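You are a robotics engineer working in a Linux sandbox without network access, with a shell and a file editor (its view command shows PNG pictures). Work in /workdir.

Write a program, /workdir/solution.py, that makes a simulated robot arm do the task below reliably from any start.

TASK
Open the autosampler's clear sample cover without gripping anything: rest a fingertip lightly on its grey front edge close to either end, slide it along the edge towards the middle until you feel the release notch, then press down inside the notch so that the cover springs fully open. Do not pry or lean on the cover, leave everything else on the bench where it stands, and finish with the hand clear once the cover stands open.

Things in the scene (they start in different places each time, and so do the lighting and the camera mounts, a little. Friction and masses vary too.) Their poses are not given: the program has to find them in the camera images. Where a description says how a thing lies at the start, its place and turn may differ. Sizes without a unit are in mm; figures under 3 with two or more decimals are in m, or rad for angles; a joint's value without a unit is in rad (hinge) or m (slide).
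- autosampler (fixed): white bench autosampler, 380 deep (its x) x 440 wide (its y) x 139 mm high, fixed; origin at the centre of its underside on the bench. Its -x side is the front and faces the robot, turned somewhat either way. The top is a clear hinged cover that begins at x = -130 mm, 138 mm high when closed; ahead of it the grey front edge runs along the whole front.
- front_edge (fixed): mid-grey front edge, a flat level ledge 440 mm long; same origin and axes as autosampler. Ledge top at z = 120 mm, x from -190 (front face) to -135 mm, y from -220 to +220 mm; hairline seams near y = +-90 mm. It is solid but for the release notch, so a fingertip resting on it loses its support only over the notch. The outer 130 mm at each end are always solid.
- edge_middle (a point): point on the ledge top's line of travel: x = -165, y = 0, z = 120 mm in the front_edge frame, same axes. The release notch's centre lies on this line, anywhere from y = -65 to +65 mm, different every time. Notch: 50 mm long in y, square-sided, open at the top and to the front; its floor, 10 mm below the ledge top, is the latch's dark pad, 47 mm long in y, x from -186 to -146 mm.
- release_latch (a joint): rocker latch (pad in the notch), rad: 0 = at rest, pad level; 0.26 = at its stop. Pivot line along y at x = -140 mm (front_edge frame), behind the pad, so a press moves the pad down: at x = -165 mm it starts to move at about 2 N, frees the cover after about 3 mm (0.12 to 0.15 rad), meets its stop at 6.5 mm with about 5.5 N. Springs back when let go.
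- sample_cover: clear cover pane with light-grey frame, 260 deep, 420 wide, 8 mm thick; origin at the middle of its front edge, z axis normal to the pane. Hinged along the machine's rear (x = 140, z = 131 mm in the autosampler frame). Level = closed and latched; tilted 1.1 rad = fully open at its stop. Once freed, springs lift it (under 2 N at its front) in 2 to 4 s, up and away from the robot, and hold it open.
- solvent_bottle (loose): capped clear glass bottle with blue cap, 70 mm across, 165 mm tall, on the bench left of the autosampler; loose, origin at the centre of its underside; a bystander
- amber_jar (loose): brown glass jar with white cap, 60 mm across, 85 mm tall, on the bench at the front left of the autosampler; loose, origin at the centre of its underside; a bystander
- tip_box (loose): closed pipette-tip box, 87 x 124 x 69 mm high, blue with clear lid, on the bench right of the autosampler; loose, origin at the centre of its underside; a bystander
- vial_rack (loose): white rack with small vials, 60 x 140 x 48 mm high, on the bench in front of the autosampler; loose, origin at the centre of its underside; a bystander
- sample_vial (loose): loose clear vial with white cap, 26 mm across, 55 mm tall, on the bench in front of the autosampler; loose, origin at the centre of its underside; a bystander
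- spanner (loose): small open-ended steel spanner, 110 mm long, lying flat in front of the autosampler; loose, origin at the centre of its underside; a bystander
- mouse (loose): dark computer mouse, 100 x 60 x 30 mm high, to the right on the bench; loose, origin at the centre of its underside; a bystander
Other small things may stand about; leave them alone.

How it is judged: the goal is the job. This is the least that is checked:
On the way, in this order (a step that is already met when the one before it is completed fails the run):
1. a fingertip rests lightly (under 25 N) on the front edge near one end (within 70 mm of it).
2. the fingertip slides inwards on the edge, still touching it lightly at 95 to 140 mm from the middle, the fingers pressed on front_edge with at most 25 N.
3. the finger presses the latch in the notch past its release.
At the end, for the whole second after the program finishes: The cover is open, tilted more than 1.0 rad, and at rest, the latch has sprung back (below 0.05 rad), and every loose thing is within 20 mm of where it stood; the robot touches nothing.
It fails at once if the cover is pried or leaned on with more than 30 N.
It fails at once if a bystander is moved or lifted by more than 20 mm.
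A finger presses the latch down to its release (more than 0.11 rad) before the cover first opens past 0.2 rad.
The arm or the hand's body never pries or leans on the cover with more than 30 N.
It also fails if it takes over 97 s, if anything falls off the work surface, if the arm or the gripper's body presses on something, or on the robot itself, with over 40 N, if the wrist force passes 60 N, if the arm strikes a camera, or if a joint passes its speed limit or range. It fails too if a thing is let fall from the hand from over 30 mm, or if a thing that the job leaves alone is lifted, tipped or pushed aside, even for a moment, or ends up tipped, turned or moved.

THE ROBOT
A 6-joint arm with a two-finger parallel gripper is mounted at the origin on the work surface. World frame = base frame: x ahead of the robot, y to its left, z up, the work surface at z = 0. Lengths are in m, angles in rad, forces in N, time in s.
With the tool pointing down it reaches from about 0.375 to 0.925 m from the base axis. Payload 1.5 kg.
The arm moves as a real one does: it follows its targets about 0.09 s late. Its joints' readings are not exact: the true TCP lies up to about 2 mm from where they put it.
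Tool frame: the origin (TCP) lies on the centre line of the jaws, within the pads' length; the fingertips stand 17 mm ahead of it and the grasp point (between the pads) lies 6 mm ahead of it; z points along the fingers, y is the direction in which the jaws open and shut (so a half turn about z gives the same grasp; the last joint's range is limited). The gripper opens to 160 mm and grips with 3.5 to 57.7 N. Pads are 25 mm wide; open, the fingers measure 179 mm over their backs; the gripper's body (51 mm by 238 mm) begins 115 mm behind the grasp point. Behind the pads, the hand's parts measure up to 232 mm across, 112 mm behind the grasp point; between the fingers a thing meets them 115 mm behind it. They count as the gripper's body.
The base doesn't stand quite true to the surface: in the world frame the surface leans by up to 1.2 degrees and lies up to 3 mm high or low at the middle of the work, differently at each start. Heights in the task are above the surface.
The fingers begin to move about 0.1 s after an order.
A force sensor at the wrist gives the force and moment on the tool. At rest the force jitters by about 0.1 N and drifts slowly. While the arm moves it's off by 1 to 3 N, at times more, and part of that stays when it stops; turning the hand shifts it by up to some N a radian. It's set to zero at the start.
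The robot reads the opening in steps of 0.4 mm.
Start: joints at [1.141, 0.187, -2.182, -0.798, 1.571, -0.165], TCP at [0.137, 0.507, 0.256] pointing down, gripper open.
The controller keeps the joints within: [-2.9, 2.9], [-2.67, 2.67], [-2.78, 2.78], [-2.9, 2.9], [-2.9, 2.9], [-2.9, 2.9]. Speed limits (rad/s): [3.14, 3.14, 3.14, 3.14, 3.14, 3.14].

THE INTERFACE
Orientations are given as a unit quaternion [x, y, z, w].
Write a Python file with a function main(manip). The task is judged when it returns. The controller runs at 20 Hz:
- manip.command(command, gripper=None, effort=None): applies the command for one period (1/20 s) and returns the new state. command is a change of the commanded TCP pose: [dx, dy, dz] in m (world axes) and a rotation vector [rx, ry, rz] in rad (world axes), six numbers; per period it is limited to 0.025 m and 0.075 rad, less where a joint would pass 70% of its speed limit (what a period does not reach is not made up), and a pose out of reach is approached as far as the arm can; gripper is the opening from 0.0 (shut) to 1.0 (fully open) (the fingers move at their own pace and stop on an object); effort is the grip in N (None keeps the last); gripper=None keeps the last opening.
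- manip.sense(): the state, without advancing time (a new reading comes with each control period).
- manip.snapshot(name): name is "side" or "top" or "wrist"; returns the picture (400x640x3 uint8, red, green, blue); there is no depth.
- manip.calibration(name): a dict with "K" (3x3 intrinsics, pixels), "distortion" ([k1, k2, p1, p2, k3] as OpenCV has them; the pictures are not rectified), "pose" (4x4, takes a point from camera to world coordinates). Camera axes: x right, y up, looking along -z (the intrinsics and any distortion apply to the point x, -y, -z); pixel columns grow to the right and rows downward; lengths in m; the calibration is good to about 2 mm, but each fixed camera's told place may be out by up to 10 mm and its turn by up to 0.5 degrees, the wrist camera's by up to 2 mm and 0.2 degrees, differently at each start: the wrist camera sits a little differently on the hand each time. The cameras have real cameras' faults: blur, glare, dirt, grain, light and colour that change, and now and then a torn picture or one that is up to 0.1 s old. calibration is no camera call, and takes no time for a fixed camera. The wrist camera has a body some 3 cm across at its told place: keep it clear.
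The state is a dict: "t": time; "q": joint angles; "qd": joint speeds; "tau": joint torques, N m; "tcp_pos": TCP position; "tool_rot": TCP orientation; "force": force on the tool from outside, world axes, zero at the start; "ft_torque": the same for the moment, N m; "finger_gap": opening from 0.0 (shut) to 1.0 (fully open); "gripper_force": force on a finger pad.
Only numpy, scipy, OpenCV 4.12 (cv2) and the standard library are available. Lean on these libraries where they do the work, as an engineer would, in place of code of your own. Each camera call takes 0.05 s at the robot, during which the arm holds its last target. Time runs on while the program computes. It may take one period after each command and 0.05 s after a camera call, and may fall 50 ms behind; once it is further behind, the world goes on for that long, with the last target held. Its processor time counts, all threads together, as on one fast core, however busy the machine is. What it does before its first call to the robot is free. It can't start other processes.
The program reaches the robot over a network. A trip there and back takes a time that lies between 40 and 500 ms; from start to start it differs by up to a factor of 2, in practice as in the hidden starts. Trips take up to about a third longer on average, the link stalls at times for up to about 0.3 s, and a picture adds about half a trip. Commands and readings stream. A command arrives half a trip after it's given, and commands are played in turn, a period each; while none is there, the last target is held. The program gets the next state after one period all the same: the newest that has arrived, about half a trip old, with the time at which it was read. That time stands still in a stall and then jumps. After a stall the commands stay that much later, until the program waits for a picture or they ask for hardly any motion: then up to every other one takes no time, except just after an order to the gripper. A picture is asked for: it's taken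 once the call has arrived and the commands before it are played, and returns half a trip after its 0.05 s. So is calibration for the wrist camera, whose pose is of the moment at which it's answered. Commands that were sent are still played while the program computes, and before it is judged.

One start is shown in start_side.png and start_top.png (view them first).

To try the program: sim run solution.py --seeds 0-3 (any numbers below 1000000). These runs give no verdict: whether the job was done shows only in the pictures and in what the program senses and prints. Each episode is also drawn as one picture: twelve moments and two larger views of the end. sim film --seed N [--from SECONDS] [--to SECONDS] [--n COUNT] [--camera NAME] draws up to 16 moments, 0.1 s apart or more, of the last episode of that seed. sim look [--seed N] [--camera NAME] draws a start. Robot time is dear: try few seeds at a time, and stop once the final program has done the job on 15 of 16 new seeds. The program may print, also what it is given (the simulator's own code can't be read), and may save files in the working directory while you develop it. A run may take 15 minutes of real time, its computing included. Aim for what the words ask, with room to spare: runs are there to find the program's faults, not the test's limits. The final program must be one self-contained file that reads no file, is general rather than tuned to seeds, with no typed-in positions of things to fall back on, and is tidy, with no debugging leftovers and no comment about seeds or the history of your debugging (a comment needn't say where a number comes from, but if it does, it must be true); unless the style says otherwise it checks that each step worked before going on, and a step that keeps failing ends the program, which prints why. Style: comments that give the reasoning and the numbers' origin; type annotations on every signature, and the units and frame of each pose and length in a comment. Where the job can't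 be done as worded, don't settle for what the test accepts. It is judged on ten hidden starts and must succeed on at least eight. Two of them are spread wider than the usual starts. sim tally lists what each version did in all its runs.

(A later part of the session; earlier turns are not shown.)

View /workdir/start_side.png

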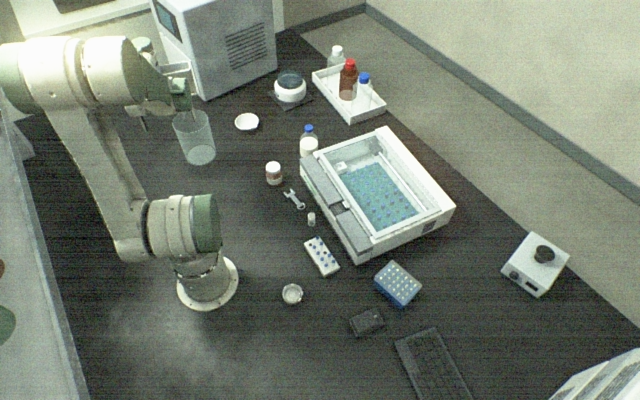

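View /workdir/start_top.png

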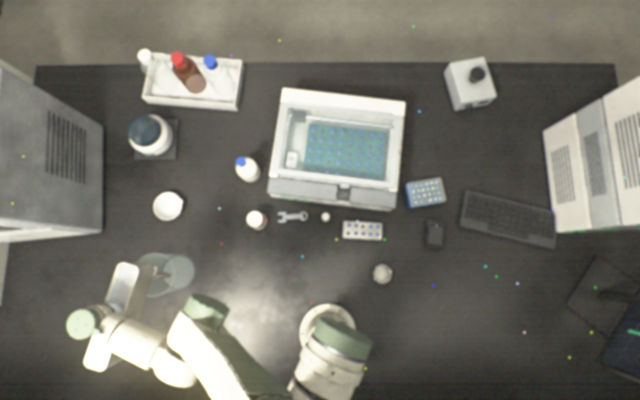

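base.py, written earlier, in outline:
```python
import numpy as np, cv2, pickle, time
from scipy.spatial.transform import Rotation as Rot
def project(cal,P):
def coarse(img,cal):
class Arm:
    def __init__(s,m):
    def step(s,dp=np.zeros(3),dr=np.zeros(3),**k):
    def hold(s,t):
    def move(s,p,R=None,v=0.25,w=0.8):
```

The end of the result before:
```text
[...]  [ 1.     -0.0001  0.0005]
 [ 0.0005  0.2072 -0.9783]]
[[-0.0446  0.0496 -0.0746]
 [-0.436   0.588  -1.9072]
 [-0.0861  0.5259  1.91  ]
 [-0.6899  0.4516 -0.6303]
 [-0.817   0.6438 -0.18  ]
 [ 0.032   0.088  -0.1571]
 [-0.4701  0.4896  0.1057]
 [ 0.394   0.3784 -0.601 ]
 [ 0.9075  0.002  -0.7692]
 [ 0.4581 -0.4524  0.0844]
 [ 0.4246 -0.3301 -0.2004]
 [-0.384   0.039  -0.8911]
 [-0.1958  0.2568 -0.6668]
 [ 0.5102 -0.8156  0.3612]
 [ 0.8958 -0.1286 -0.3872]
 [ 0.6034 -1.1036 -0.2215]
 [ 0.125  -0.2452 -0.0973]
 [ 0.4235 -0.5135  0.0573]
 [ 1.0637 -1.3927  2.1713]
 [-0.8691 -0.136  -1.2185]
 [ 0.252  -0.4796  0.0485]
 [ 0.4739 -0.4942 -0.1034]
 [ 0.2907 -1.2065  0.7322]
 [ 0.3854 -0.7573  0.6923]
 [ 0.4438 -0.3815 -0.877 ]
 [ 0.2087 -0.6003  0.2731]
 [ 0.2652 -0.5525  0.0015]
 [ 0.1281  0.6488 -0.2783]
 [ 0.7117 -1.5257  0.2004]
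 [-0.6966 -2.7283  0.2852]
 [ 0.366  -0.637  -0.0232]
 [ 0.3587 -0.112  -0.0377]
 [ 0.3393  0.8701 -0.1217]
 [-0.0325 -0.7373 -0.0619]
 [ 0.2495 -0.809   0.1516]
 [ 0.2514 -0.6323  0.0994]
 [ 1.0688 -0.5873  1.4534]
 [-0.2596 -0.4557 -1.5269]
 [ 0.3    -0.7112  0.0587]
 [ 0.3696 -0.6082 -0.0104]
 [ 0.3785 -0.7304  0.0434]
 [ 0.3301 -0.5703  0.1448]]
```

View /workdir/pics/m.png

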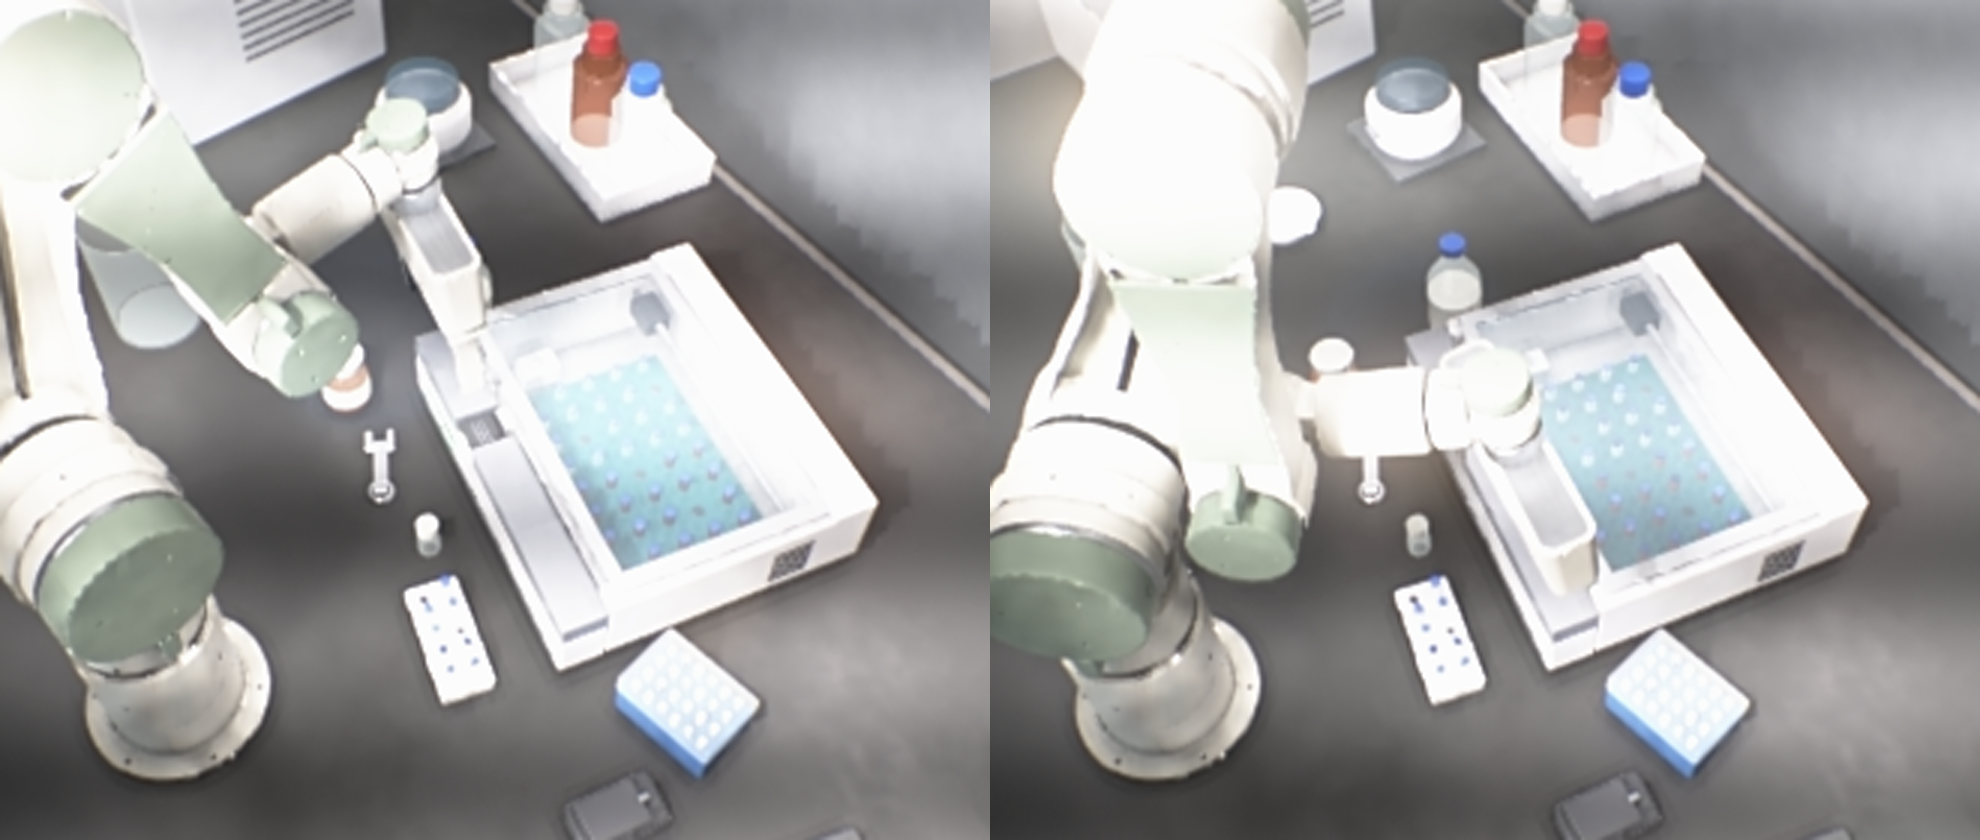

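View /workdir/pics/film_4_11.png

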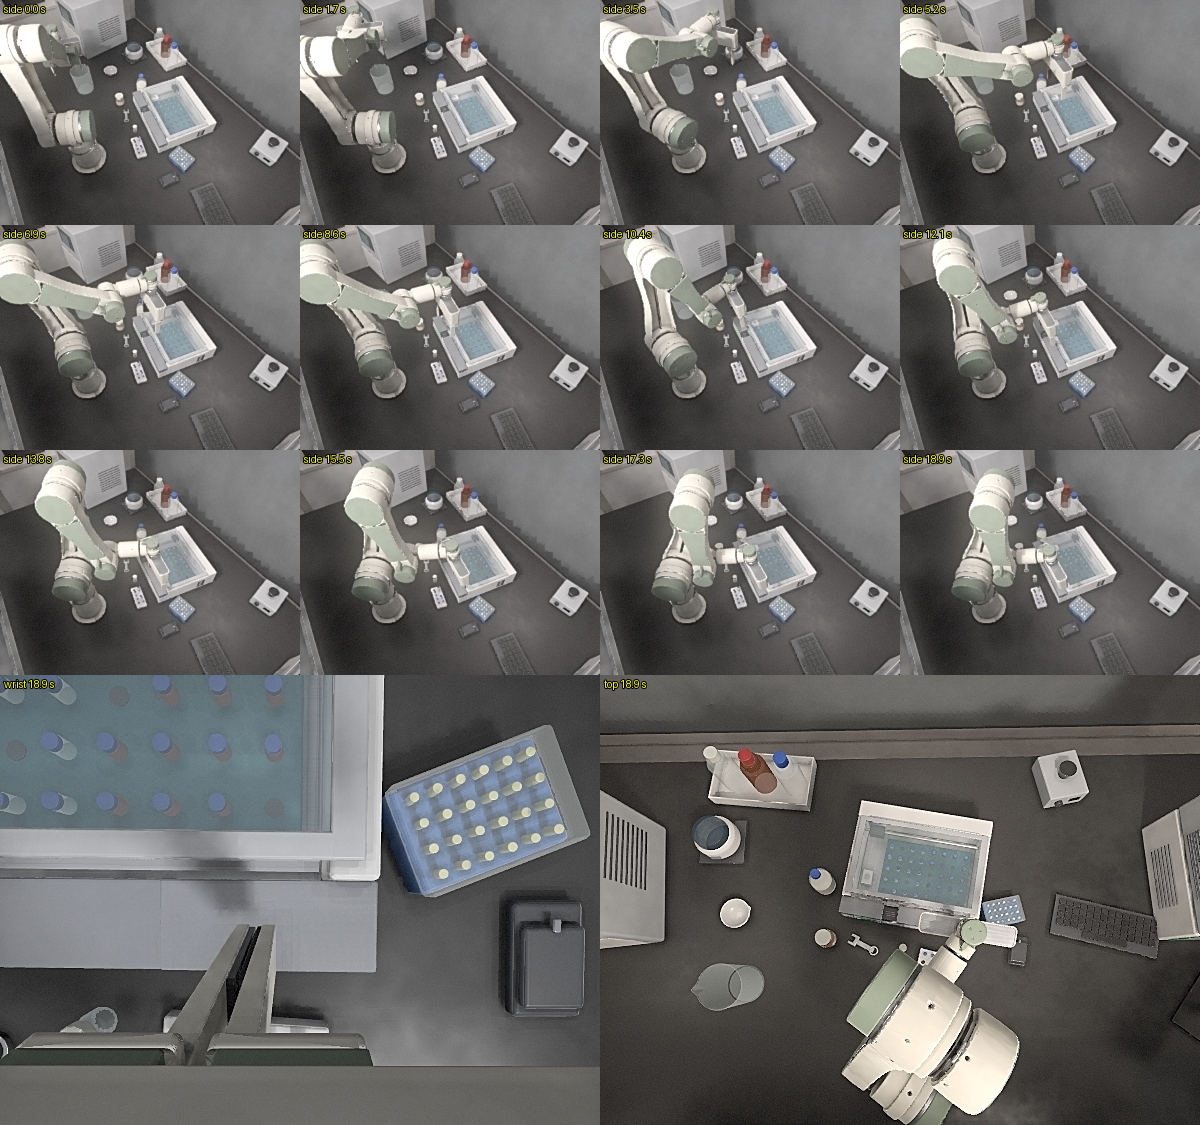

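```bash
cd /workdir; cat >> base.py <<'E'
def fine(img,cal,co,dbg=None):
    x,y,yaw=co; st=.001
    xs=np.arange(-.25,-.08,st); ys=np.arange(-.27,.27,st)
    X,Y=np.meshgrid(xs,ys,indexing='ij'); R0=Rot.from_euler('z',yaw).as_matrix()
    uv=project(cal,np.dstack([X,Y,X*0+.12])@R0.T+[x,y,0]).astype('f4')
    g=cv2.remap(cv2.cvtColor(img,cv2.COLOR_RGB2GRAY).astype('f4'),uv,None,cv2.INTER_LINEAR,borderMode=cv2.BORDER_REPLICATE)
    g=cv2.GaussianBlur(g,(0,0),1.5)
    gx,gy=np.gradient(g); G=gx+1j*gy; G=(G/(abs(G)+np.percentile(abs(G),85)))**2
    G=np.dstack([G.real,G.imag]).astype('f4'); res=[]
    for a_ in np.radians(np.arange(-4,4.1,.25)):
        R=Rot.from_euler('z',a_).as_matrix()[:2,:2]
        P=[];N=[]
        for a,b,n,k in [((-.19,-.22),(-.19,.22),1,440),((-.19,.22),(-.135,.22),1j,110),((-.19,-.22),(-.135,-.22),1j,110)]:
            P.append(np.linspace(a,b,k)@R.T); N+= [(n*np.exp(1j*a_))**2]*k
        P=np.vstack(P); N=np.array(N); lo=P.min(0); p=np.rint((P-lo)/st).astype(int)
        T=np.zeros(tuple(p.max(0)+1)+(2,),'f4'); np.add.at(T,(p[:,0],p[:,1]),np.c_[N.real,N.imag]/len(N))
        s=cv2.matchTemplate(G,T,cv2.TM_CCORR); i,j=np.unravel_index(s.argmax(),s.shape)
        res.append((s.max(),xs[i]-lo[0],ys[j]-lo[1],a_))
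    sc,dx,dy,da=max(res); d=R0@[dx,dy,0]
    return sc,x+d[0],y+d[1],yaw+da
E
cat > t3.py <<'E'
from base import *
import glob
I=[]
for f in sorted(glob.glob('data/e1*')):
    d=pickle.load(open(f,'rb')); print(d['co'])
    for v in d['views'][:2]:
        t=time.process_time(); r=fine(v[0],v[1],d['co']); print(np.round(r,4),time.process_time()-t)
    for v in [d['views'][k] for k in (1,2,5)]:
        X,Y=np.meshgrid(np.arange(-.1,-.21,-.0005),np.arange(.25,-.25,-.0005),indexing='ij')
        uv=project(v[1],np.dstack([X,Y,X*0+.12])@Rot.from_euler('z',r[3]).as_matrix().T+[r[1],r[2],0]).astype('f4')
        im=cv2.remap(v[0],uv,None,cv2.INTER_CUBIC)[...,::-1].copy(); cv2.rectangle(im,(60,70),(940,180),(0,0,255)); I.append(im)
cv2.imwrite('pics/m.png',np.vstack(I))
E
python3 t3.py
cat base.py > e2.py; cat >> e2.py <<'E'
def main(m):
    np.set_printoptions(precision=4,suppress=True)
    a=Arm(m); cal=m.calibration('top'); top=m.snapshot('top')
    sc,x,y,yaw=coarse(top,cal); co=(x,y,yaw)
    W=lambda p: Rot.from_euler('z',yaw).apply(p)+[x,y,0]
    a.move(a.p+[0,0,.1]); a.step(gripper=0,effort=20)
    a.move(np.array([.42,.33,.35]),hand(0.65,0))
    a.move(W((-.185,.023,.30)),hand(yaw,0)); a.hold(.7)
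    v=(m.snapshot('wrist'),m.calibration('wrist'))
    s=m.sense(); a.p=s['tcp_pos'].copy(); a.R=Rot.from_quat(s['tool_rot'])
    sc,x,y,yaw=fine(*v,co); print(sc,x,y,yaw)
    R=hand(yaw,.1); off=R.apply([0,0,-.017])
    a.move(W((-.166,-.185,.17))+off,R); a.move(W((-.166,-.185,.135))+off,R,v=.05); a.hold(.6)
    f0=a.s['force'].copy(); a.tag='down'
    for i in range(250):
        a.step(np.array([0,0,-.0001]))
        if a.s['force'][2]-f0[2]>2: break
    a.tag='hold'; a.hold(1.5)
    for k in range(4):
        if a.s['force'][2]-f0[2]>10: break
        a.step(np.array([0,0,-.0001])); a.hold(.6)
    a.tag='up'
    for i in range(30): a.step(np.array([0,0,.00005]))
    a.move(a.p+[0,0,.02])
    pickle.dump(dict(v=v,log=a.log,co=co),open('/workdir/data/e2.pkl','wb'))
E
sim run e2.py --seeds 0; python3 -c "
import pickle,numpy as np
np.set_printoptions(precision=2,suppress=True)
L=pickle.load(open('data/e2.pkl','rb'))['log']; i=[l['tag'] for l in L].index('hold')
for l in L[i-60:i-10:5]+L[i-10:]: print(l['tag'],'%.2f'%l['t'],l['cmd']*1e3,(l['tcp_pos']-l['cmd'])*1e3,l['force'])"
```

View /workdir/pics/m.png

```text
(np.float64(0.5750000000000004), np.float64(-0.034999999999999476), np.float64(-0.17453292519943295))
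[ 0.2268  0.5863 -0.0337 -0.1876] 0.3149829679999999
[ 0.3693  0.5845 -0.0324 -0.1876] 0.16471756700000006
(np.float64(0.6300000000000004), np.float64(-0.004999999999999449), np.float64(-0.20943951023931956))
[ 0.3061  0.6788 -0.0151 -0.192 ] 0.16896262500000003
[ 0.3731  0.621   0.0021 -0.1876] 0.17219026299999984
seed 0: ran (21.69 s, 0.33 s of it while the program computed)
  peaks (forces smoothed over 0.04 s; joint_speed as a share of its limit): {'wrist_N': 11.4, 'joint_speed': 0.29}
  printed:
    0.47756788 0.6221234940459316 0.0027042047009186443 -0.1832595714594046
seed 0 drawn, picture: /workdir/pics/film_5_0.png
1 run
down 12.62 [ 423.52 -148.64  144.32] [0.   0.02 0.46] [ 0.45 -0.48  0.22]
down 12.87 [ 423.52 -148.64  143.82] [0.01 0.01 0.47] [ 0.35 -0.5   0.15]
down 13.12 [ 423.52 -148.64  143.32] [0.   0.03 0.46] [ 0.45 -0.49  0.16]
down 13.36 [ 423.52 -148.64  142.82] [-0.01  0.03  0.48] [ 0.39 -0.48  0.12]
down 13.62 [ 423.52 -148.64  142.32] [0.01 0.01 0.46] [ 0.35 -0.45  0.15]
down 13.87 [ 423.52 -148.64  141.82] [-0.01  0.02  0.45] [ 0.31 -0.54  0.23]
down 14.12 [ 423.52 -148.64  141.32] [0.   0.03 0.46] [ 0.42 -0.61  0.24]
down 14.37 [ 423.52 -148.64  140.82] [0.01 0.01 0.47] [ 0.23 -0.47  0.22]
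down 14.62 [ 423.52 -148.64  140.32] [0.01 0.02 0.46] [ 0.35 -0.57  0.2 ]
down 14.86 [ 423.52 -148.64  139.82] [0.01 0.02 0.48] [ 0.25 -0.59  0.1 ]
down 15.12 [ 423.52 -148.64  139.32] [0.   0.02 0.46] [ 0.35 -0.55  0.13]
down 15.16 [ 423.52 -148.64  139.22] [0.01 0.03 0.48] [ 0.28 -0.48  0.09]
down 15.21 [ 423.52 -148.64  139.12] [-0.01  0.03  0.47] [ 0.26 -0.58  0.11]
down 15.26 [ 423.52 -148.64  139.02] [0.01 0.02 0.48] [ 0.26 -0.57  0.16]
down 15.32 [ 423.52 -148.64  138.92] [0.   0.01 0.47] [ 0.36 -0.64  0.19]
down 15.37 [ 423.52 -148.64  138.82] [-0.    0.03  0.46] [ 0.28 -0.52  0.09]
down 15.41 [ 423.52 -148.64  138.72] [0.   0.02 0.48] [ 0.36 -0.65  0.31]
down 15.45 [ 423.52 -148.64  138.62] [0.01 0.02 0.5 ] [ 0.35 -0.44  0.43]
down 15.52 [ 423.52 -148.64  138.52] [0.03 0.   0.53] [-0.31 -0.43  1.28]
down 15.57 [ 423.52 -148.64  138.42] [ 0.05 -0.01  0.58] [-0.54 -0.09  2.1 ]
hold 15.59 [ 423.52 -148.64  138.42] [ 0.07 -0.01  0.57] [-0.88 -0.04  2.66]
hold 15.65 [ 423.52 -148.64  138.42] [ 0.07 -0.02  0.51] [-1.32  0.21  3.82]
hold 15.70 [ 423.52 -148.64  138.42] [ 0.08 -0.01  0.47] [-2.1   0.69  5.22]
hold 15.77 [ 423.52 -148.64  138.42] [ 0.1  -0.02  0.42] [-3.02  1.16  7.24]
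hold 15.81 [ 423.52 -148.64  138.42] [ 0.1  -0.03  0.41] [-3.46  1.31  7.98]
hold 15.86 [ 423.52 -148.64  138.42] [ 0.1  -0.04  0.41] [-3.49  1.44  7.99]
hold 15.92 [ 423.52 -148.64  138.42] [ 0.1  -0.02  0.42] [-3.47  1.37  7.9 ]
hold 15.96 [ 423.52 -148.64  138.42] [ 0.11 -0.03  0.42] [-3.47  1.42  7.93]
hold 15.99 [ 423.52 -148.64  138.42] [ 0.1  -0.03  0.42] [-3.49  1.41  7.94]
hold 16.04 [ 423.52 -148.64  138.42] [ 0.09 -0.03  0.41] [-3.46  1.35  7.91]
hold 16.11 [ 423.52 -148.64  138.42] [ 0.1  -0.03  0.41] [-3.48  1.4   7.82]
hold 16.16 [ 423.52 -148.64  138.42] [ 0.11 -0.03  0.42] [-3.41  1.53  7.88]
hold 16.21 [ 423.52 -148.64  138.42] [ 0.11 -0.03  0.42] [-3.52  1.43  7.89]
hold 16.26 [ 423.52 -148.64  138.42] [ 0.11 -0.02  0.42] [-3.39  1.52  7.9 ]
hold 16.32 [ 423.52 -148.64  138.42] [ 0.11 -0.04  0.42] [-3.54  1.5   7.9 ]
hold 16.37 [ 423.52 -148.64  138.42] [ 0.1  -0.02  0.42] [-3.4   1.44  7.95]
hold 16.40 [ 423.52 -148.64  138.42] [ 0.1  -0.02  0.41] [-3.51  1.41  7.87]
hold 16.40 [ 423.52 -148.64  138.42] [ 0.1  -0.02  0.41] [-3.51  1.41  7.87]
hold 16.51 [ 423.52 -148.64  138.42] [ 0.11 -0.03  0.42] [-3.47  1.46  7.87]
hold 16.55 [ 423.52 -148.64  138.42] [ 0.1  -0.03  0.4 ] [-3.5   1.55  7.96]
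hold 16.62 [ 423.52 -148.64  138.42] [ 0.1  -0.03  0.41] [-3.43  1.41  8.  ]
hold 16.67 [ 423.52 -148.64  138.42] [ 0.1  -0.03  0.42] [-3.43  1.44  7.93]
hold 16.68 [ 423.52 -148.64  138.42] [ 0.1  -0.02  0.41] [-3.5   1.49  7.85]
hold 16.76 [ 423.52 -148.64  138.42] [ 0.1  -0.03  0.41] [-3.46  1.51  7.91]
hold 16.80 [ 423.52 -148.64  138.42] [ 0.1  -0.02  0.41] [-3.4   1.44  8.04]
hold 16.87 [ 423.52 -148.64  138.42] [ 0.1  -0.02  0.41] [-3.44  1.5   7.86]
hold 16.90 [ 423.52 -148.64  138.42] [ 0.1  -0.03  0.41] [-3.4   1.52  7.95]
hold 16.94 [ 423.52 -148.64  138.42] [ 0.1  -0.02  0.41] [-3.58  1.44  7.93]
hold 17.01 [ 423.52 -148.64  138.42] [ 0.1  -0.03  0.41] [-3.4   1.46  7.92]
hold 17.05 [ 423.52 -148.64  138.42] [ 0.1  -0.03  0.41] [-3.43  1.38  7.91]
hold 17.12 [ 423.52 -148.64  138.32] [ 0.1  -0.03  0.51] [-3.41  1.44  7.93]
hold 17.16 [ 423.52 -148.64  138.32] [ 0.1  -0.02  0.52] [-3.5   1.43  7.96]
hold 17.21 [ 423.52 -148.64  138.32] [ 0.1  -0.03  0.52] [-3.37  1.47  7.85]
hold 17.27 [ 423.52 -148.64  138.32] [ 0.1  -0.03  0.52] [-3.5   1.53  7.81]
hold 17.31 [ 423.52 -148.64  138.32] [ 0.11 -0.03  0.51] [-3.98  1.67  8.49]
hold 17.37 [ 423.52 -148.64  138.32] [ 0.11 -0.02  0.49] [-4.14  1.8   8.94]
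hold 17.42 [ 423.52 -148.64  138.32] [ 0.1  -0.03  0.49] [-4.    1.68  8.78]
hold 17.46 [ 423.52 -148.64  138.32] [ 0.11 -0.03  0.5 ] [-3.98  1.78  8.8 ]
hold 17.49 [ 423.52 -148.64  138.32] [ 0.11 -0.03  0.5 ] [-3.95  1.66  8.84]
hold 17.56 [ 423.52 -148.64  138.32] [ 0.1  -0.03  0.5 ] [-4.03  1.63  8.83]
hold 17.62 [ 423.52 -148.64  138.32] [ 0.11 -0.03  0.5 ] [-3.95  1.68  8.79]
hold 17.67 [ 423.52 -148.64  138.32] [ 0.1  -0.03  0.49] [-3.99  1.63  8.9 ]
hold 17.69 [ 423.52 -148.64  138.32] [ 0.11 -0.03  0.51] [-3.92  1.71  8.75]
hold 17.73 [ 423.52 -148.64  138.22] [ 0.12 -0.03  0.61] [-3.95  1.74  8.74]
hold 17.82 [ 423.52 -148.64  138.22] [ 0.11 -0.03  0.59] [-4.05  1.66  8.87]
hold 17.86 [ 423.52 -148.64  138.22] [ 0.1  -0.03  0.59] [-3.92  1.77  8.73]
hold 17.91 [ 423.52 -148.64  138.22] [ 0.11 -0.04  0.6 ] [-4.05  1.72  8.8 ]
hold 17.97 [ 423.52 -148.64  138.22] [ 0.11 -0.03  0.58] [-4.69  2.02  9.89]
hold 17.99 [ 423.52 -148.64  138.22] [ 0.11 -0.03  0.56] [-4.74  2.19 10.17]
hold 18.07 [ 423.52 -148.64  138.22] [ 0.11 -0.03  0.58] [-4.64  2.14 10.15]
hold 18.11 [ 423.52 -148.64  138.22] [ 0.11 -0.02  0.58] [-4.57  2.07  9.98]
hold 18.16 [ 423.52 -148.64  138.22] [ 0.11 -0.04  0.58] [-4.6   2.03 10.06]
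hold 18.20 [ 423.52 -148.64  138.22] [ 0.12 -0.04  0.59] [-4.59  2.08  9.98]
hold 18.26 [ 423.52 -148.64  138.22] [ 0.11 -0.03  0.58] [-4.54  2.   10.08]
hold 18.32 [ 423.52 -148.64  138.22] [ 0.1  -0.02  0.57] [-4.53  1.92 10.03]
hold 18.37 [ 423.52 -148.64  138.22] [ 0.12 -0.03  0.58] [-4.64  2.   10.02]
up 18.38 [ 423.52 -148.64  138.27] [ 0.11 -0.03  0.53] [-4.65  2.11 10.05]
up 18.38 [ 423.52 -148.64  138.32] [ 0.11 -0.03  0.48] [-4.65  2.11 10.05]
up 18.52 [ 423.52 -148.64  138.37] [ 0.11 -0.02  0.42] [-4.55  2.01 10.04]
up 18.56 [ 423.52 -148.64  138.42] [ 0.11 -0.03  0.38] [-4.68  2.01 10.01]
up 18.62 [ 423.52 -148.64  138.47] [ 0.11 -0.02  0.33] [-4.65  1.99 10.1 ]
up 18.65 [ 423.52 -148.64  138.52] [ 0.12 -0.03  0.28] [-4.54  2.09  9.91]
up 18.72 [ 423.52 -148.64  138.57] [ 0.1  -0.03  0.21] [-4.59  2.03 10.05]
up 18.76 [ 423.52 -148.64  138.62] [ 0.1  -0.03  0.18] [-4.61  2.07 10.01]
up 18.80 [ 423.52 -148.64  138.67] [ 0.11 -0.03  0.13] [-4.59  2.01  9.83]
up 18.86 [ 423.52 -148.64  138.72] [ 0.11 -0.03  0.08] [-4.58  2.1  10.07]
up 18.92 [ 423.52 -148.64  138.77] [ 0.11 -0.03  0.04] [-4.26  1.91  9.1 ]
up 18.97 [ 423.52 -148.64  138.82] [ 0.11 -0.03  0.01] [-3.96  1.76  8.59]
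up 19.01 [ 423.52 -148.64  138.87] [ 0.1  -0.03 -0.04] [-3.51  1.43  7.92]
up 19.07 [ 423.52 -148.64  138.92] [ 0.1  -0.03 -0.06] [-2.95  1.15  7.19]
up 19.10 [ 423.52 -148.64  138.97] [ 0.09 -0.02 -0.11] [-2.53  0.97  6.78]
up 19.15 [ 423.52 -148.64  139.02] [ 0.08 -0.02 -0.15] [-2.07  0.74  6.12]
up 19.21 [ 423.52 -148.64  139.07] [ 0.07 -0.01 -0.18] [-1.72  0.48  5.34]
up 19.27 [ 423.52 -148.64  139.12] [ 0.07 -0.01 -0.2 ] [-1.3   0.3   4.67]
up 19.31 [ 423.52 -148.64  139.17] [ 0.05  0.01 -0.25] [-0.89  0.07  4.37]
up 19.36 [ 423.52 -148.64  139.22] [ 0.03  0.01 -0.29] [-0.39 -0.3   3.56]
up 19.40 [ 423.52 -148.64  139.27] [ 0.    0.02 -0.31] [ 0.21 -0.7   3.07]
up 19.47 [ 423.52 -148.64  139.32] [-0.04  0.05 -0.33] [ 0.85 -0.95  2.18]
up 19.52 [ 423.52 -148.64  139.37] [-0.06  0.06 -0.35] [ 1.16 -0.99  1.76]
up 19.56 [ 423.52 -148.64  139.42] [-0.06  0.05 -0.37] [ 1.36 -1.09  1.37]
up 19.62 [ 423.52 -148.64  139.47] [-0.12  0.1  -0.41] [ 1.27 -0.95  1.08]
up 19.66 [ 423.52 -148.64  139.52] [-0.18  0.12 -0.45] [ 1.04 -0.78  0.93]
up 19.71 [ 423.52 -148.64  139.57] [-0.26  0.17 -0.5 ] [ 0.9  -0.84  0.89]
up 19.77 [ 423.52 -148.64  139.62] [-0.33  0.21 -0.52] [ 0.89 -0.78  0.61]
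up 19.79 [ 423.52 -148.64  139.67] [-0.36  0.23 -0.57] [ 0.67 -0.65  0.54]
up 19.85 [ 423.52 -148.64  139.72] [-0.41  0.26 -0.59] [ 0.5  -0.65  0.27]
up 19.91 [ 423.52 -148.64  140.57] [-0.45  0.28 -1.43] [ 0.42 -0.58  0.14]
up 19.97 [ 423.52 -148.64  142.84] [-0.43  0.27 -3.62] [ 0.46 -0.63  0.21]
up 20.02 [ 423.52 -148.64  146.04] [-0.35  0.22 -6.69] [ 0.4  -0.46  0.04]
up 20.03 [ 423.52 -148.64  149.72] [ -0.32   0.19 -10.32] [ 0.47 -0.57  0.2 ]
up 20.11 [ 423.52 -148.64  153.39] [ -0.66   0.25 -13.79] [ 0.7  -0.81 -0.38]
up 20.17 [ 423.52 -148.64  156.59] [ -1.17   0.48 -15.57] [ 0.32 -0.73 -0.95]
up 20.22 [ 423.52 -148.64  158.86] [ -1.14   0.51 -14.81] [-0.1  -0.58 -0.59]
up 20.25 [ 423.52 -148.64  159.72] [ -0.89   0.38 -12.96] [ 0.21 -0.55 -0.36]
```

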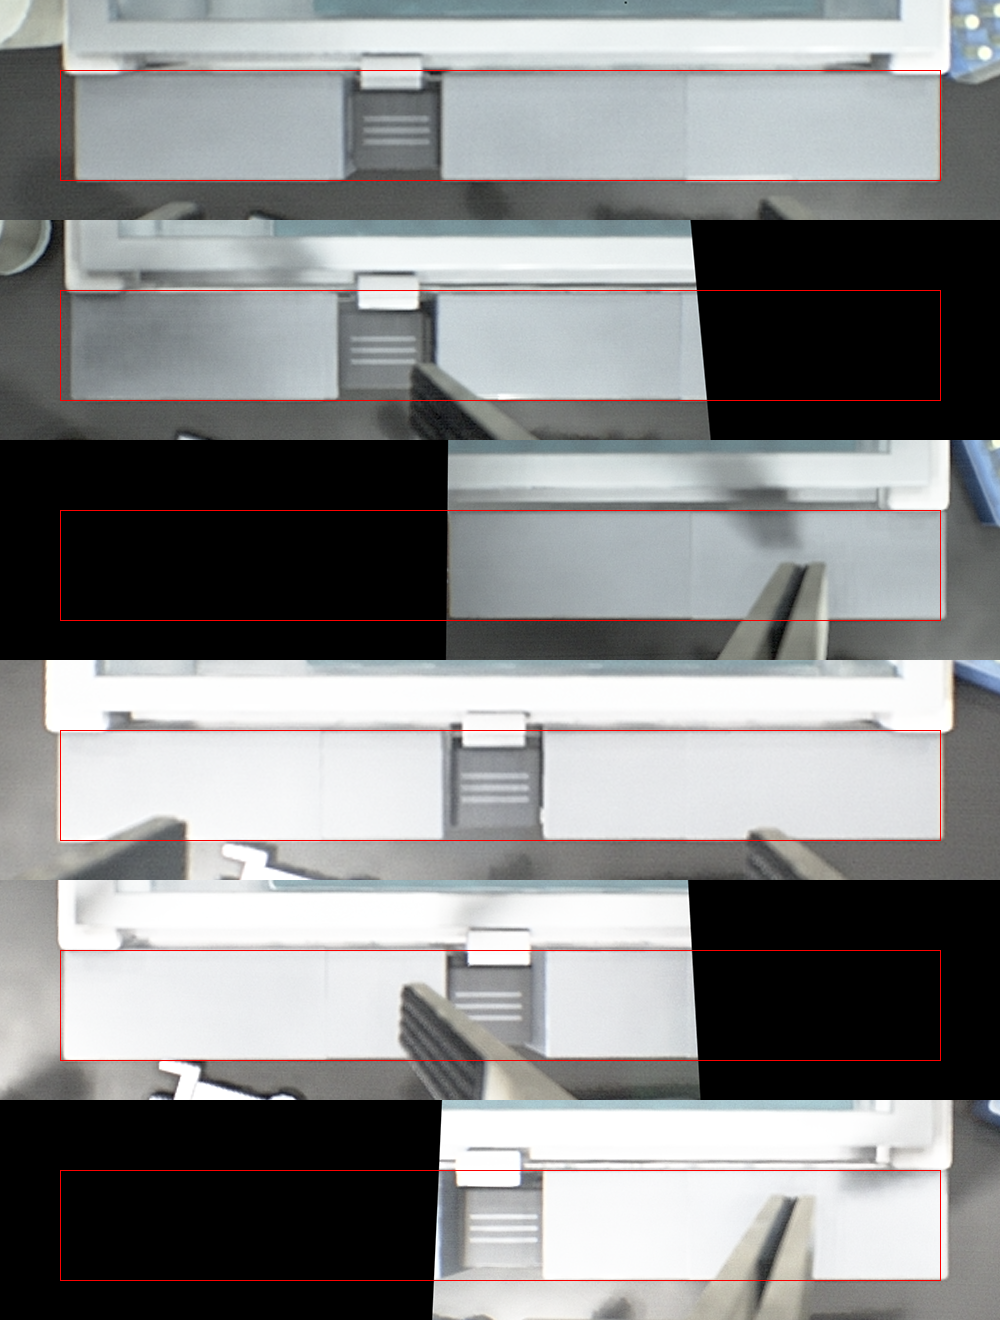

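```bash
cd /workdir; cat > solution.py <<'E'
"""Open the autosampler's cover by feeling along its front edge for the latch.

The top camera finds the machine and the wrist camera pins down its ledge. The
shut fingers are then rested on the ledge near its right-hand end, slid inwards
under force control until their support drops away, centred in that notch and
pressed down. The hand withdraws, and the cameras confirm that the cover is open.

Units are m, rad, N and s throughout. Frames:
  world    the robot's base: x ahead, y left, z up.
  machine  origin at the centre of the autosampler's underside; x to its rear,
           y to its left, z up. It is taken to be level in the world frame: the
           bench's lean is left to the force control.
  tool     origin at the TCP; z along the fingers, y along the jaws' travel.
"""

from dataclasses import dataclass
from typing import Any, Optional, Sequence

import cv2
import numpy as np
from numpy.typing import ArrayLike
from scipy.spatial.transform import Rotation

# The machine, from the task's description (m, machine frame).
HALF_DEPTH = 0.190
HALF_WIDTH = 0.220
TOP_Z = 0.138
LEDGE_Z = 0.120
LEDGE_REAR_X = -0.135
NOTCH_LENGTH = 0.050
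NOTCH_DEPTH = 0.010
NOTCH_ZONE = 0.090  # the whole notch lies within this distance of y = 0
HINGE = np.array([0.140, 0.0, 0.131])
COVER_RADIUS = 0.270  # from the hinge to the cover's front edge
COVER_HALF_WIDTH = 0.210

# The robot.
PERIOD = 0.05  # s
TIP_AHEAD = 0.017  # m, tool z: from the TCP to the fingertips
TIP_HALF_THICKNESS = 0.008  # m, tool y: the shut tips, judged from wrist pictures
MIN_REACH = 0.375  # m from the base axis, with the tool pointing down
WRIST_TO_TIP = 0.275  # m, tool z: fitted to joint and TCP readings
UP = np.array([0.0, 0.0, 1.0])  # world and machine frames

# Where the fingertips go (m, machine frame).
# From here the wrist camera sees the whole ledge, clear of the fingers.
SURVEY_POINT = (-0.180, 0.023, 0.300)
# 3 mm in front of the stated line of travel: the 25 mm wide tips still land on
# the pad (x = -186 to -146 mm) and have more room from the catch behind it.
TRACK_X = -0.168
# Halfway into the last 70 mm, at the end away from the tall solvent bottle.
START_Y = -0.185
TRANSIT_Z = 0.330  # world frame: twice the height of that bottle
# Bench height (3 mm), its lean (1.2 degrees over 0.3 m: 6 mm), the TCP's error
# (2 mm) and the tilted tip's low corner (2 mm), plus 2 mm to spare.
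HEIGHT_DOUBT = 0.015

# Contact. Arm and ledge together were measured at about 14 N/mm, and an order
# shows in the force about 0.25 s later, so creeping overshoots by some 7 N.
CREEP_SPEED = 0.002  # m/s
PRESS_SPEED = 0.0015  # m/s
SLIDE_SPEED = 0.010  # m/s
# m/s per N. It makes a loop of 1.4 rad/s, stable with three times that delay,
# which follows a 1.2 degree slope at SLIDE_SPEED with an error of about 2 N.
FORCE_GAIN = 1e-4
LOST_FORCE = 2.0  # below this the tips count as unsupported
TOUCH_FORCE = 2.5
SLIDE_FORCE = 6.0  # above the sensor's 1 to 3 N error, far below the 25 N allowed
# The latch's stop takes 5.5 N at 25 mm from the pivot, and so about 9 N at the
# 15.5 mm where the tips' rear corner bears on it.
PRESS_FORCE = 10.0
ABORT_FORCE = 22.0
PROBE_DEPTH = 0.003  # m: free space this far below the ledge can only be the notch

ATTEMPTS = 3

# An edge in plan view: two ends (m, machine x and y) and a weight. Seen from
# above, the brighter side is on the left when going from the first end.
Edge = tuple[tuple[float, float], tuple[float, float], float]

BODY_EDGES: Sequence[Edge] = (
    ((HALF_DEPTH, -HALF_WIDTH), (HALF_DEPTH, HALF_WIDTH), 1.0),
    ((HALF_DEPTH, HALF_WIDTH), (-HALF_DEPTH, HALF_WIDTH), 1.0),
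    ((-HALF_DEPTH, HALF_WIDTH), (-HALF_DEPTH, -HALF_WIDTH), 1.0),
    ((-HALF_DEPTH, -HALF_WIDTH), (HALF_DEPTH, -HALF_WIDTH), 1.0),
)
# The front edge counts most: the cover's frame, just behind, muddles the rear one.
LEDGE_EDGES: Sequence[Edge] = (
    ((-HALF_DEPTH, HALF_WIDTH), (-HALF_DEPTH, -HALF_WIDTH), 1.0),
    ((LEDGE_REAR_X, HALF_WIDTH), (LEDGE_REAR_X, -HALF_WIDTH), 0.3),
    ((LEDGE_REAR_X, HALF_WIDTH), (-HALF_DEPTH, HALF_WIDTH), 0.25),
    ((-HALF_DEPTH, -HALF_WIDTH), (LEDGE_REAR_X, -HALF_WIDTH), 0.25),
)


class StepFailed(Exception):
    """A step did not work; the message says why."""


@dataclass(frozen=True)
class Frame:
    """A level frame: its origin (m, world frame) and its turn about z (rad)."""

    origin: np.ndarray
    yaw: float

    @property
    def rotation(self) -> Rotation:
        return Rotation.from_euler("z", self.yaw)

    def to_world(self, points: ArrayLike) -> np.ndarray:
        """Points (..., 3), m, from this frame to the world frame."""
        return np.asarray(points) @ self.rotation.as_matrix().T + self.origin

    def from_world(self, points: ArrayLike) -> np.ndarray:
        """Points (..., 3), m, from the world frame to this frame."""
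        return (np.asarray(points) - self.origin) @ self.rotation.as_matrix()


# ---------------------------------------------------------------------- seeing


class View:
    """What one camera sees of a still scene, with its calibration."""

    def __init__(self, manip: Any, camera: str) -> None:
        # The median of three drops a torn or old picture and lessens the grain.
        pictures = [cv2.cvtColor(manip.snapshot(camera), cv2.COLOR_RGB2GRAY) for _ in range(3)]
        self.grey = np.median(pictures, axis=0).astype(np.float32)
        self.calibration = manip.calibration(camera)

    def brightness(self, points: np.ndarray) -> np.ndarray:
        """Grey levels at which points (rows, columns, 3), m, world frame, appear."""
        pose = np.asarray(self.calibration["pose"])
        in_camera = (points.reshape(-1, 3) - pose[:3, 3]) @ pose[:3, :3] * (1, -1, -1)
        pixels, _ = cv2.projectPoints(
            in_camera, np.zeros(3), np.zeros(3),
            np.asarray(self.calibration["K"]), np.asarray(self.calibration["distortion"]))
        pixels = pixels.reshape(*points.shape[:2], 2).astype(np.float32)
        return cv2.remap(self.grey, pixels, None, cv2.INTER_LINEAR,
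                         borderMode=cv2.BORDER_REPLICATE)


def as_channels(values: np.ndarray) -> np.ndarray:
    """A complex array as a two-channel picture."""
    return np.dstack([values.real, values.imag]).astype(np.float32)


def match_edges(view: View, edges: Sequence[Edge], height: float, guess: Frame, reach: float,
                turns: np.ndarray, cell: float, either_contrast: bool) -> tuple[float, Frame]:
    """Lay the edges on the picture; return the best score (at most 1) and its frame.

    The picture is redrawn as a plan of the plane z = height (m, world frame) in
    squares of size cell (m). The search covers shifts of about +-reach (m) and
    the given turns (rad) from the guess. Plan vectors are complex, x + iy.
    """
    per_edge = 200
    ends = np.array([[complex(*first), complex(*last)] for first, last, _ in edges])
    points = np.linspace(ends[:, 0], ends[:, 1], per_edge, axis=1).ravel()
    normals = np.repeat(1j * np.exp(1j * np.angle(ends[:, 1] - ends[:, 0])), per_edge)
    weights = np.repeat([weight for _, _, weight in edges], per_edge)

    xs = np.arange(points.real.min() - reach, points.real.max() + reach, cell)
    ys = np.arange(points.imag.min() - reach, points.imag.max() + reach, cell)
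    grid = np.dstack(np.broadcast_arrays(xs[:, None], ys[None, :], height))
    plan = cv2.GaussianBlur(view.brightness(guess.to_world(grid)), (0, 0), 1.2)
    along_x, along_y = np.gradient(plan)
    gradient = along_x + 1j * along_y
    # Strong edges saturate, so that their direction counts and not the lighting.
    gradient /= np.abs(gradient) + np.percentile(np.abs(gradient), 85) + 1e-6
    # Squaring makes opposite directions alike.
    power = 2 if either_contrast else 1
    field = as_channels(gradient ** power)

    fits = []
    for turn in turns:
        spin = np.exp(1j * turn)
        turned = points * spin
        corner = complex(turned.real.min(), turned.imag.min())
        cells = np.round((turned - corner) / cell)
        rows, columns = cells.real.astype(int), cells.imag.astype(int)
        template = np.zeros((rows.max() + 1, columns.max() + 1), complex)
        np.add.at(template, (rows, columns), (normals * spin) ** power * weights / weights.sum())
        scores = cv2.matchTemplate(field, as_channels(template), cv2.TM_CCORR)
        _, score, _, (column, row) = cv2.minMaxLoc(scores)
        origin = guess.to_world((xs[row] - corner.real, ys[column] - corner.imag, 0.0))
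        fits.append((score, Frame(origin, guess.yaw + turn)))
    return max(fits, key=lambda fit: fit[0])


def find_machine(manip: Any) -> Frame:
    """The machine frame to about 20 mm, from its outline in the top camera."""
    for _ in range(ATTEMPTS):
        view = View(manip, "top")
        # Search round the spot where the camera's axis meets the bench.
        pose = np.asarray(view.calibration["pose"])
        spot = pose[:3, 3] - pose[:3, 2] * pose[2, 3] / pose[2, 2]
        score, machine = match_edges(
            view, BODY_EDGES, TOP_Z, Frame(spot, 0.0), reach=0.40,
            turns=np.radians(np.arange(-40, 41, 2)), cell=0.005, either_contrast=False)
        if score > 0.35:
            return machine
    raise StepFailed(f"the top camera does not show the autosampler (match {score:.2f})")


def find_ledge(manip: Any, rough: Frame) -> Frame:
    """The machine frame to a few mm at the ledge, from the wrist camera above it."""
    for _ in range(ATTEMPTS):
        # The reach covers the top camera's error but not the ledge's 55 mm depth,
        # so its two long edges can't be swapped. Glare can make the bench outshine
        # the ledge, hence either contrast.
        score, machine = match_edges(
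            View(manip, "wrist"), LEDGE_EDGES, LEDGE_Z, rough, reach=0.035,
            turns=np.radians(np.arange(-4, 4.1, 0.2)), cell=0.001, either_contrast=True)
        if score > 0.15:
            return machine
    raise StepFailed(f"the wrist camera does not show the front edge (match {score:.2f})")


#COVER#

# ---------------------------------------------------------------------- moving


class Arm:
    """Moves the fingertips, keeping count of the pose that has been commanded."""

    def __init__(self, manip: Any) -> None:
        self.manip = manip
        self.force_zero = np.zeros(3)  # N, world axes
        self.repeats = 0  # periods for which no new reading has come
        self.synchronise()

    def synchronise(self) -> None:
        """With the arm at rest, take its measured pose as the commanded one."""
        self.state = self.manip.sense()
        self.rotation = Rotation.from_quat(self.state["tool_rot"])  # tool to world
        self.target = self.tip  # m, world frame: where the fingertips are told to be

    @property
    def tip(self) -> np.ndarray:
        """The fingertips' measured place (m, world frame)."""
        ahead = Rotation.from_quat(self.state["tool_rot"]).apply((0.0, 0.0, TIP_AHEAD))
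        return np.asarray(self.state["tcp_pos"]) + ahead

    @property
    def force(self) -> np.ndarray:
        """The force on the tool since the last tare (N, world axes)."""
        return np.asarray(self.state["force"]) - self.force_zero

    def step(self, shift: ArrayLike = (0.0, 0.0, 0.0), turn: ArrayLike = (0.0, 0.0, 0.0)) -> None:
        """One period: shift the tips (m) and turn about them (rad), in world axes."""
        rotation = Rotation.from_rotvec(turn) * self.rotation
        swing = (rotation.as_matrix() - self.rotation.as_matrix())[:, 2] * TIP_AHEAD
        state = self.manip.command(np.concatenate([np.asarray(shift) - swing, turn]))
        self.repeats = self.repeats + 1 if state["t"] == self.state["t"] else 0
        self.state, self.rotation, self.target = state, rotation, self.target + shift

    def feel(self, velocity: np.ndarray) -> None:
        """One period at velocity (m/s, world axes), in or near contact."""
        if np.linalg.norm(self.force) > ABORT_FORCE:
            raise StepFailed(f"the fingers met {np.linalg.norm(self.force):.0f} N")
        # Moves sent during a stall of the link would pile up and be played blind.
        stalled = self.repeats >= 2
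        self.step(np.zeros(3) if stalled else velocity * PERIOD)

    def wait(self, seconds: float) -> None:
        for _ in range(round(seconds / PERIOD)):
            self.step()

    def move(self, goal: np.ndarray, rotation: Optional[Rotation] = None,
             speed: float = 0.25) -> None:
        """Take the tips straight to goal (m, world frame), peaking at speed (m/s).

        On the way the hand turns to rotation (tool to world), at up to 0.8 rad/s.
        """
        shift = goal - self.target
        turn = np.zeros(3) if rotation is None else (rotation * self.rotation.inv()).as_rotvec()
        # A cubic ease peaks at 1.5 times its mean speed.
        seconds = 1.5 * max(np.linalg.norm(shift) / speed, np.linalg.norm(turn) / 0.8, 0.2)
        phase = np.linspace(0.0, 1.0, round(seconds / PERIOD) + 1)
        for share in np.diff(3 * phase ** 2 - 2 * phase ** 3):
            self.step(share * shift, share * turn)

    def shut_fingers(self) -> None:
        """Bring the two fingertips together, so that they fit in the notch as one."""
        self.state = self.manip.command(np.zeros(6), gripper=0.0, effort=30.0)

    def tare(self) -> None:
        """Let the arm settle, touching nothing, and take the mean force as zero."""
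        self.wait(0.6)
        readings = []
        for _ in range(6):
            self.step()
            readings.append(self.state["force"])
        self.force_zero = np.mean(readings, axis=0)


def hand_rotation(yaw: float, tilt: float = 0.0) -> Rotation:
    """Tool to world: fingers down, tool x at yaw, the hand leant back by tilt (rad)."""
    return Rotation.from_euler("ZYX", (yaw, -tilt, np.pi))


def working_rotation(machine: Frame) -> Rotation:
    """The hand's orientation (tool to world) on the ledge.

    The gripper's 238 mm body lies along the ledge, outside the cover's sweep. That
    puts the wrist camera over the cover, about 10 mm from the sweep; leaning back
    by 0.12 rad adds some 20 mm. Leaning also draws the wrist towards the base, so
    it is cut back to keep 15 mm of reach in hand when the machine stands close.
    """
    track_distance = TRACK_X - machine.from_world(np.zeros(3))[0]  # m, from the base axis
    tilt = np.clip((track_distance - MIN_REACH - 0.015) / WRIST_TO_TIP, 0.0, 0.12)
    return hand_rotation(machine.yaw, float(tilt))


def travel(arm: Arm, goal: np.ndarray, rotation: Rotation) -> None:
    """Go to goal (m, world frame) above the things on the bench and round the base."""
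    arm.move(np.append(arm.target[:2], TRANSIT_Z))
    ends = np.array([arm.target[:2], goal[:2]])
    via = ends.mean(axis=0)
    via *= np.linalg.norm(ends, axis=1).mean() / np.linalg.norm(via)
    arm.move(np.append(via, TRANSIT_Z), Rotation.concatenate([arm.rotation, rotation]).mean())
    arm.move(goal, rotation)


def lower_until(arm: Arm, force: float, floor: float, speed: float) -> bool:
    """Lower the tips at speed (m/s); True at force (N), False at floor (m, world z)."""
    while arm.force[2] < force:
        if arm.target[2] <= floor:
            arm.wait(0.4)  # the readings run behind the orders
            return bool(arm.force[2] >= force)
        arm.feel(-speed * UP)
    return True


# --------------------------------------------------------------------- the job


def survey(arm: Arm, rough: Frame) -> Frame:
    """Bring the shut hand over the ledge and return the refined machine frame."""
    arm.shut_fingers()
    travel(arm, rough.to_world(SURVEY_POINT), hand_rotation(rough.yaw))
    arm.wait(0.5)
    machine = find_ledge(arm.manip, rough)
    # The arm starts some mm off its commanded pose and closes the gap once it moves.
    arm.synchronise()
    if arm.state["finger_gap"] > 0.03:
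        raise StepFailed("the fingers did not shut")
    return machine


def rest_on_ledge(arm: Arm, machine: Frame) -> None:
    """Set the fingertips down lightly near the ledge's right-hand end."""
    spot = machine.to_world((TRACK_X, START_Y, LEDGE_Z))
    arm.move(spot + 0.06 * UP, working_rotation(machine))
    arm.move(spot + HEIGHT_DOUBT * UP, speed=0.06)
    arm.tare()
    if np.linalg.norm(arm.tip - arm.target) > 0.004:
        raise StepFailed("the arm does not reach the end of the front edge")
    if not lower_until(arm, TOUCH_FORCE, spot[2] - HEIGHT_DOUBT, CREEP_SPEED):
        raise StepFailed("the fingers felt no front edge where the cameras saw it")
    for _ in range(round(1.0 / PERIOD)):
        glide(arm, np.zeros(3))


def glide(arm: Arm, velocity: np.ndarray) -> None:
    """One period at a level velocity (m/s, world axes), bearing down with SLIDE_FORCE."""
    arm.feel(velocity + FORCE_GAIN * (arm.force[2] - SLIDE_FORCE) * UP)


def slide_to_notch(arm: Arm, machine: Frame) -> np.ndarray:
    """Slide inwards until the notch is felt; return its mouth's centre (m, world frame)."""
    inwards = machine.rotation.apply((0.0, 1.0, 0.0))
    while machine.from_world(arm.target)[1] < NOTCH_ZONE:
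        last_supported = arm.tip
        glide(arm, SLIDE_SPEED * inwards)
        if arm.force[2] > LOST_FORCE:
            continue
        # The tips may only have lifted off a ledge that slopes away. Go on 3 mm, to
        # be clear of the notch's wall if it is there, and probe for support.
        arm.move(arm.target + 0.003 * inwards, speed=SLIDE_SPEED)
        if lower_until(arm, TOUCH_FORCE, arm.target[2] - PROBE_DEPTH, CREEP_SPEED):
            continue
        _, y, z = machine.from_world(last_supported)
        if y < -NOTCH_ZONE - 0.02:  # with 20 mm allowed for the cameras' error
            raise StepFailed("the fingers left the front edge where it should be solid")
        # Support ended as the tips' trailing side passed the notch's near wall.
        return machine.to_world((TRACK_X, y - TIP_HALF_THICKNESS + NOTCH_LENGTH / 2, z))
    raise StepFailed("the fingers felt no notch in the front edge")


def press_latch(arm: Arm, mouth: np.ndarray) -> None:
    """Press the pad below the notch's mouth (m, world frame) and lift out again."""
    arm.move(mouth - PROBE_DEPTH * UP, speed=0.03)
    arm.move(mouth - (NOTCH_DEPTH - 0.003) * UP, speed=0.01)
    # The latch meets its stop within 6.5 mm; the floor is 2 mm beyond that.
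    lower_until(arm, PRESS_FORCE, mouth[2] - NOTCH_DEPTH - 0.0085, PRESS_SPEED)
    arm.wait(1.0)  # the cover must rise past the catch before that springs back
    print(f"pressed the pad {1e3 * (mouth[2] - NOTCH_DEPTH - arm.tip[2]):.1f} mm down "
          f"with {arm.force[2]:.1f} N")
    # Straight up, every part of the hand only gains distance from the cover's sweep.
    arm.move(mouth + 0.03 * UP, speed=0.06)


def open_cover(arm: Arm) -> None:
    """Do the job from start to finish, or raise StepFailed."""
    home, home_rotation = np.append(arm.target[:2], TRANSIT_Z), arm.rotation  # world frame
    rough = find_machine(arm.manip)
    machine = survey(arm, rough)
    rest_on_ledge(arm, machine)
    mouth = slide_to_notch(arm, machine)
    press_latch(arm, mouth)
    travel(arm, home, home_rotation)
    View(arm.manip, "top"); View(arm.manip, "side")


def main(manip: Any) -> None:
    arm = Arm(manip)
    try:
        open_cover(arm)
    except StepFailed as failure:
        print(f"giving up: {failure}")
        arm.move(np.append(arm.target[:2], TRANSIT_Z), speed=0.15)
E
cat > wrap.py <<'E'

import pickle as _pk
_main=main; _me=match_edges; _fits=[]
def match_edges(*a,**k):
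    r=_me(*a,**k); _fits.append((r[0],r[1].origin,r[1].yaw)); print('fit %.2f'%r[0],r[1].origin.round(4),round(np.degrees(r[1].yaw),2)); return r
class _M:
    def __init__(s,m): s.m=m; s.log=[]; s.pics=[]; s.cals=[]
    def command(s,c,**k):
        import sys
        f=sys._getframe(); names=[]
        while f: names.append(f.f_code.co_name); f=f.f_back
        r=s.m.command(c,**k); s.log.append(dict(r,c=np.array(c),tag='/'.join(names[2:names.index('main')][::-1][1:3]))); return r
    def sense(s): return s.m.sense()
    def snapshot(s,n): r=s.m.snapshot(n); s.pics.append((n,r)); return r
    def calibration(s,n): r=s.m.calibration(n); s.cals.append((n,r)); return r
def main(m):
    w=_M(m)
    try: _main(w)
    finally:
        k='%.5f'%w.cals[0][1]['pose'][0][3]; print('key',k)
        for tag in dict.fromkeys(l['tag'] for l in w.log):
            if any(x in tag for x in ('glide','lower','press')):
                L=[l for l in w.log if l['tag']==tag]; F=np.array([l['force'] for l in L])
                print('%-28s t %.1f-%.1f Fz p5 %.1f med %.1f max %.1f |F| %.1f'%(tag,L[0]['t'],L[-1]['t'],*np.percentile(F[:,2],[5,50,100]),np.linalg.norm(F,axis=1).max()))
        print('q3 min %.3f'%min(l['q'][2] for l in w.log))
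        _pk.dump(dict(log=w.log,pics=w.pics,cals=w.cals,fits=_fits),open('/workdir/data/run_%s.pkl'%k,'wb'))
E
cat solution.py wrap.py > dev.py; sim run dev.py --seeds 0; sim run dev.py --seeds 11
```

```text
seed 0: ran (54.29 s, 0.37 s of it while the program computed)
  peaks (forces smoothed over 0.04 s; joint_speed as a share of its limit): {'wrist_N': 14.93, 'joint_speed': 0.39}
  printed:
    fit 0.69 [ 0.6221 -0.0042  0.    ] -12.0
    fit 0.44 [0.622  0.0019 0.    ] -10.8
    pressed the pad 5.2 mm down with 11.6 N
    key 0.27664
    rest_on_ledge/lower_until    t 9.8-16.5 Fz p5 0.1 med 0.2 max 4.8 |F| 5.2
    rest_on_ledge/glide          t 16.5-17.5 Fz p5 6.7 med 9.9 max 10.0 |F| 11.2
    slide_to_notch/glide         t 17.6-35.7 Fz p5 5.1 med 7.5 max 10.0 |F| 13.2
    slide_to_notch/lower_until   t 36.1-38.0 Fz p5 0.0 med 0.2 max 0.4 |F| 0.9
    press_latch/move             t 38.1-46.9 Fz p5 -0.4 med 0.2 max 11.8 |F| 14.7
    press_latch/lower_until      t 39.2-44.8 Fz p5 0.1 med 2.7 max 10.3 |F| 12.6
    press_latch/wait             t 44.8-45.8 Fz p5 11.0 med 11.7 max 11.9 |F| 14.9
    q3 min -2.662
seed 0 drawn, picture: /workdir/pics/film_6_0.png
1 run
seed 11: ran (60.93 s, 0.38 s of it while the program computed)
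  peaks (forces smoothed over 0.04 s; joint_speed as a share of its limit): {'wrist_N': 15.51, 'joint_speed': 0.39}
  printed:
    fit 0.62 [ 0.5681 -0.0354  0.    ] -10.0
    fit 0.35 [ 0.5847 -0.0331  0.    ] -10.8
    pressed the pad 3.6 mm down with 12.0 N
    key 0.25088
    rest_on_ledge/lower_until    t 10.3-19.0 Fz p5 -0.0 med 0.2 max 2.8 |F| 3.3
    rest_on_ledge/glide          t 19.0-20.0 Fz p5 5.3 med 12.4 max 12.6 |F| 14.5
    slide_to_notch/glide         t 20.0-43.0 Fz p5 4.7 med 5.9 max 11.1 |F| 12.8
    slide_to_notch/lower_until   t 43.5-45.4 Fz p5 -0.1 med 0.1 max 0.2 |F| 0.5
    press_latch/move             t 45.5-53.2 Fz p5 -0.2 med 0.1 max 12.3 |F| 15.8
    press_latch/lower_until      t 46.6-51.1 Fz p5 0.1 med 2.2 max 10.5 |F| 13.2
    press_latch/wait             t 51.1-52.1 Fz p5 10.9 med 12.2 max 12.4 |F| 15.9
    q3 min -2.722
seed 11 drawn, picture: /workdir/pics/film_7_11.png
1 run
```

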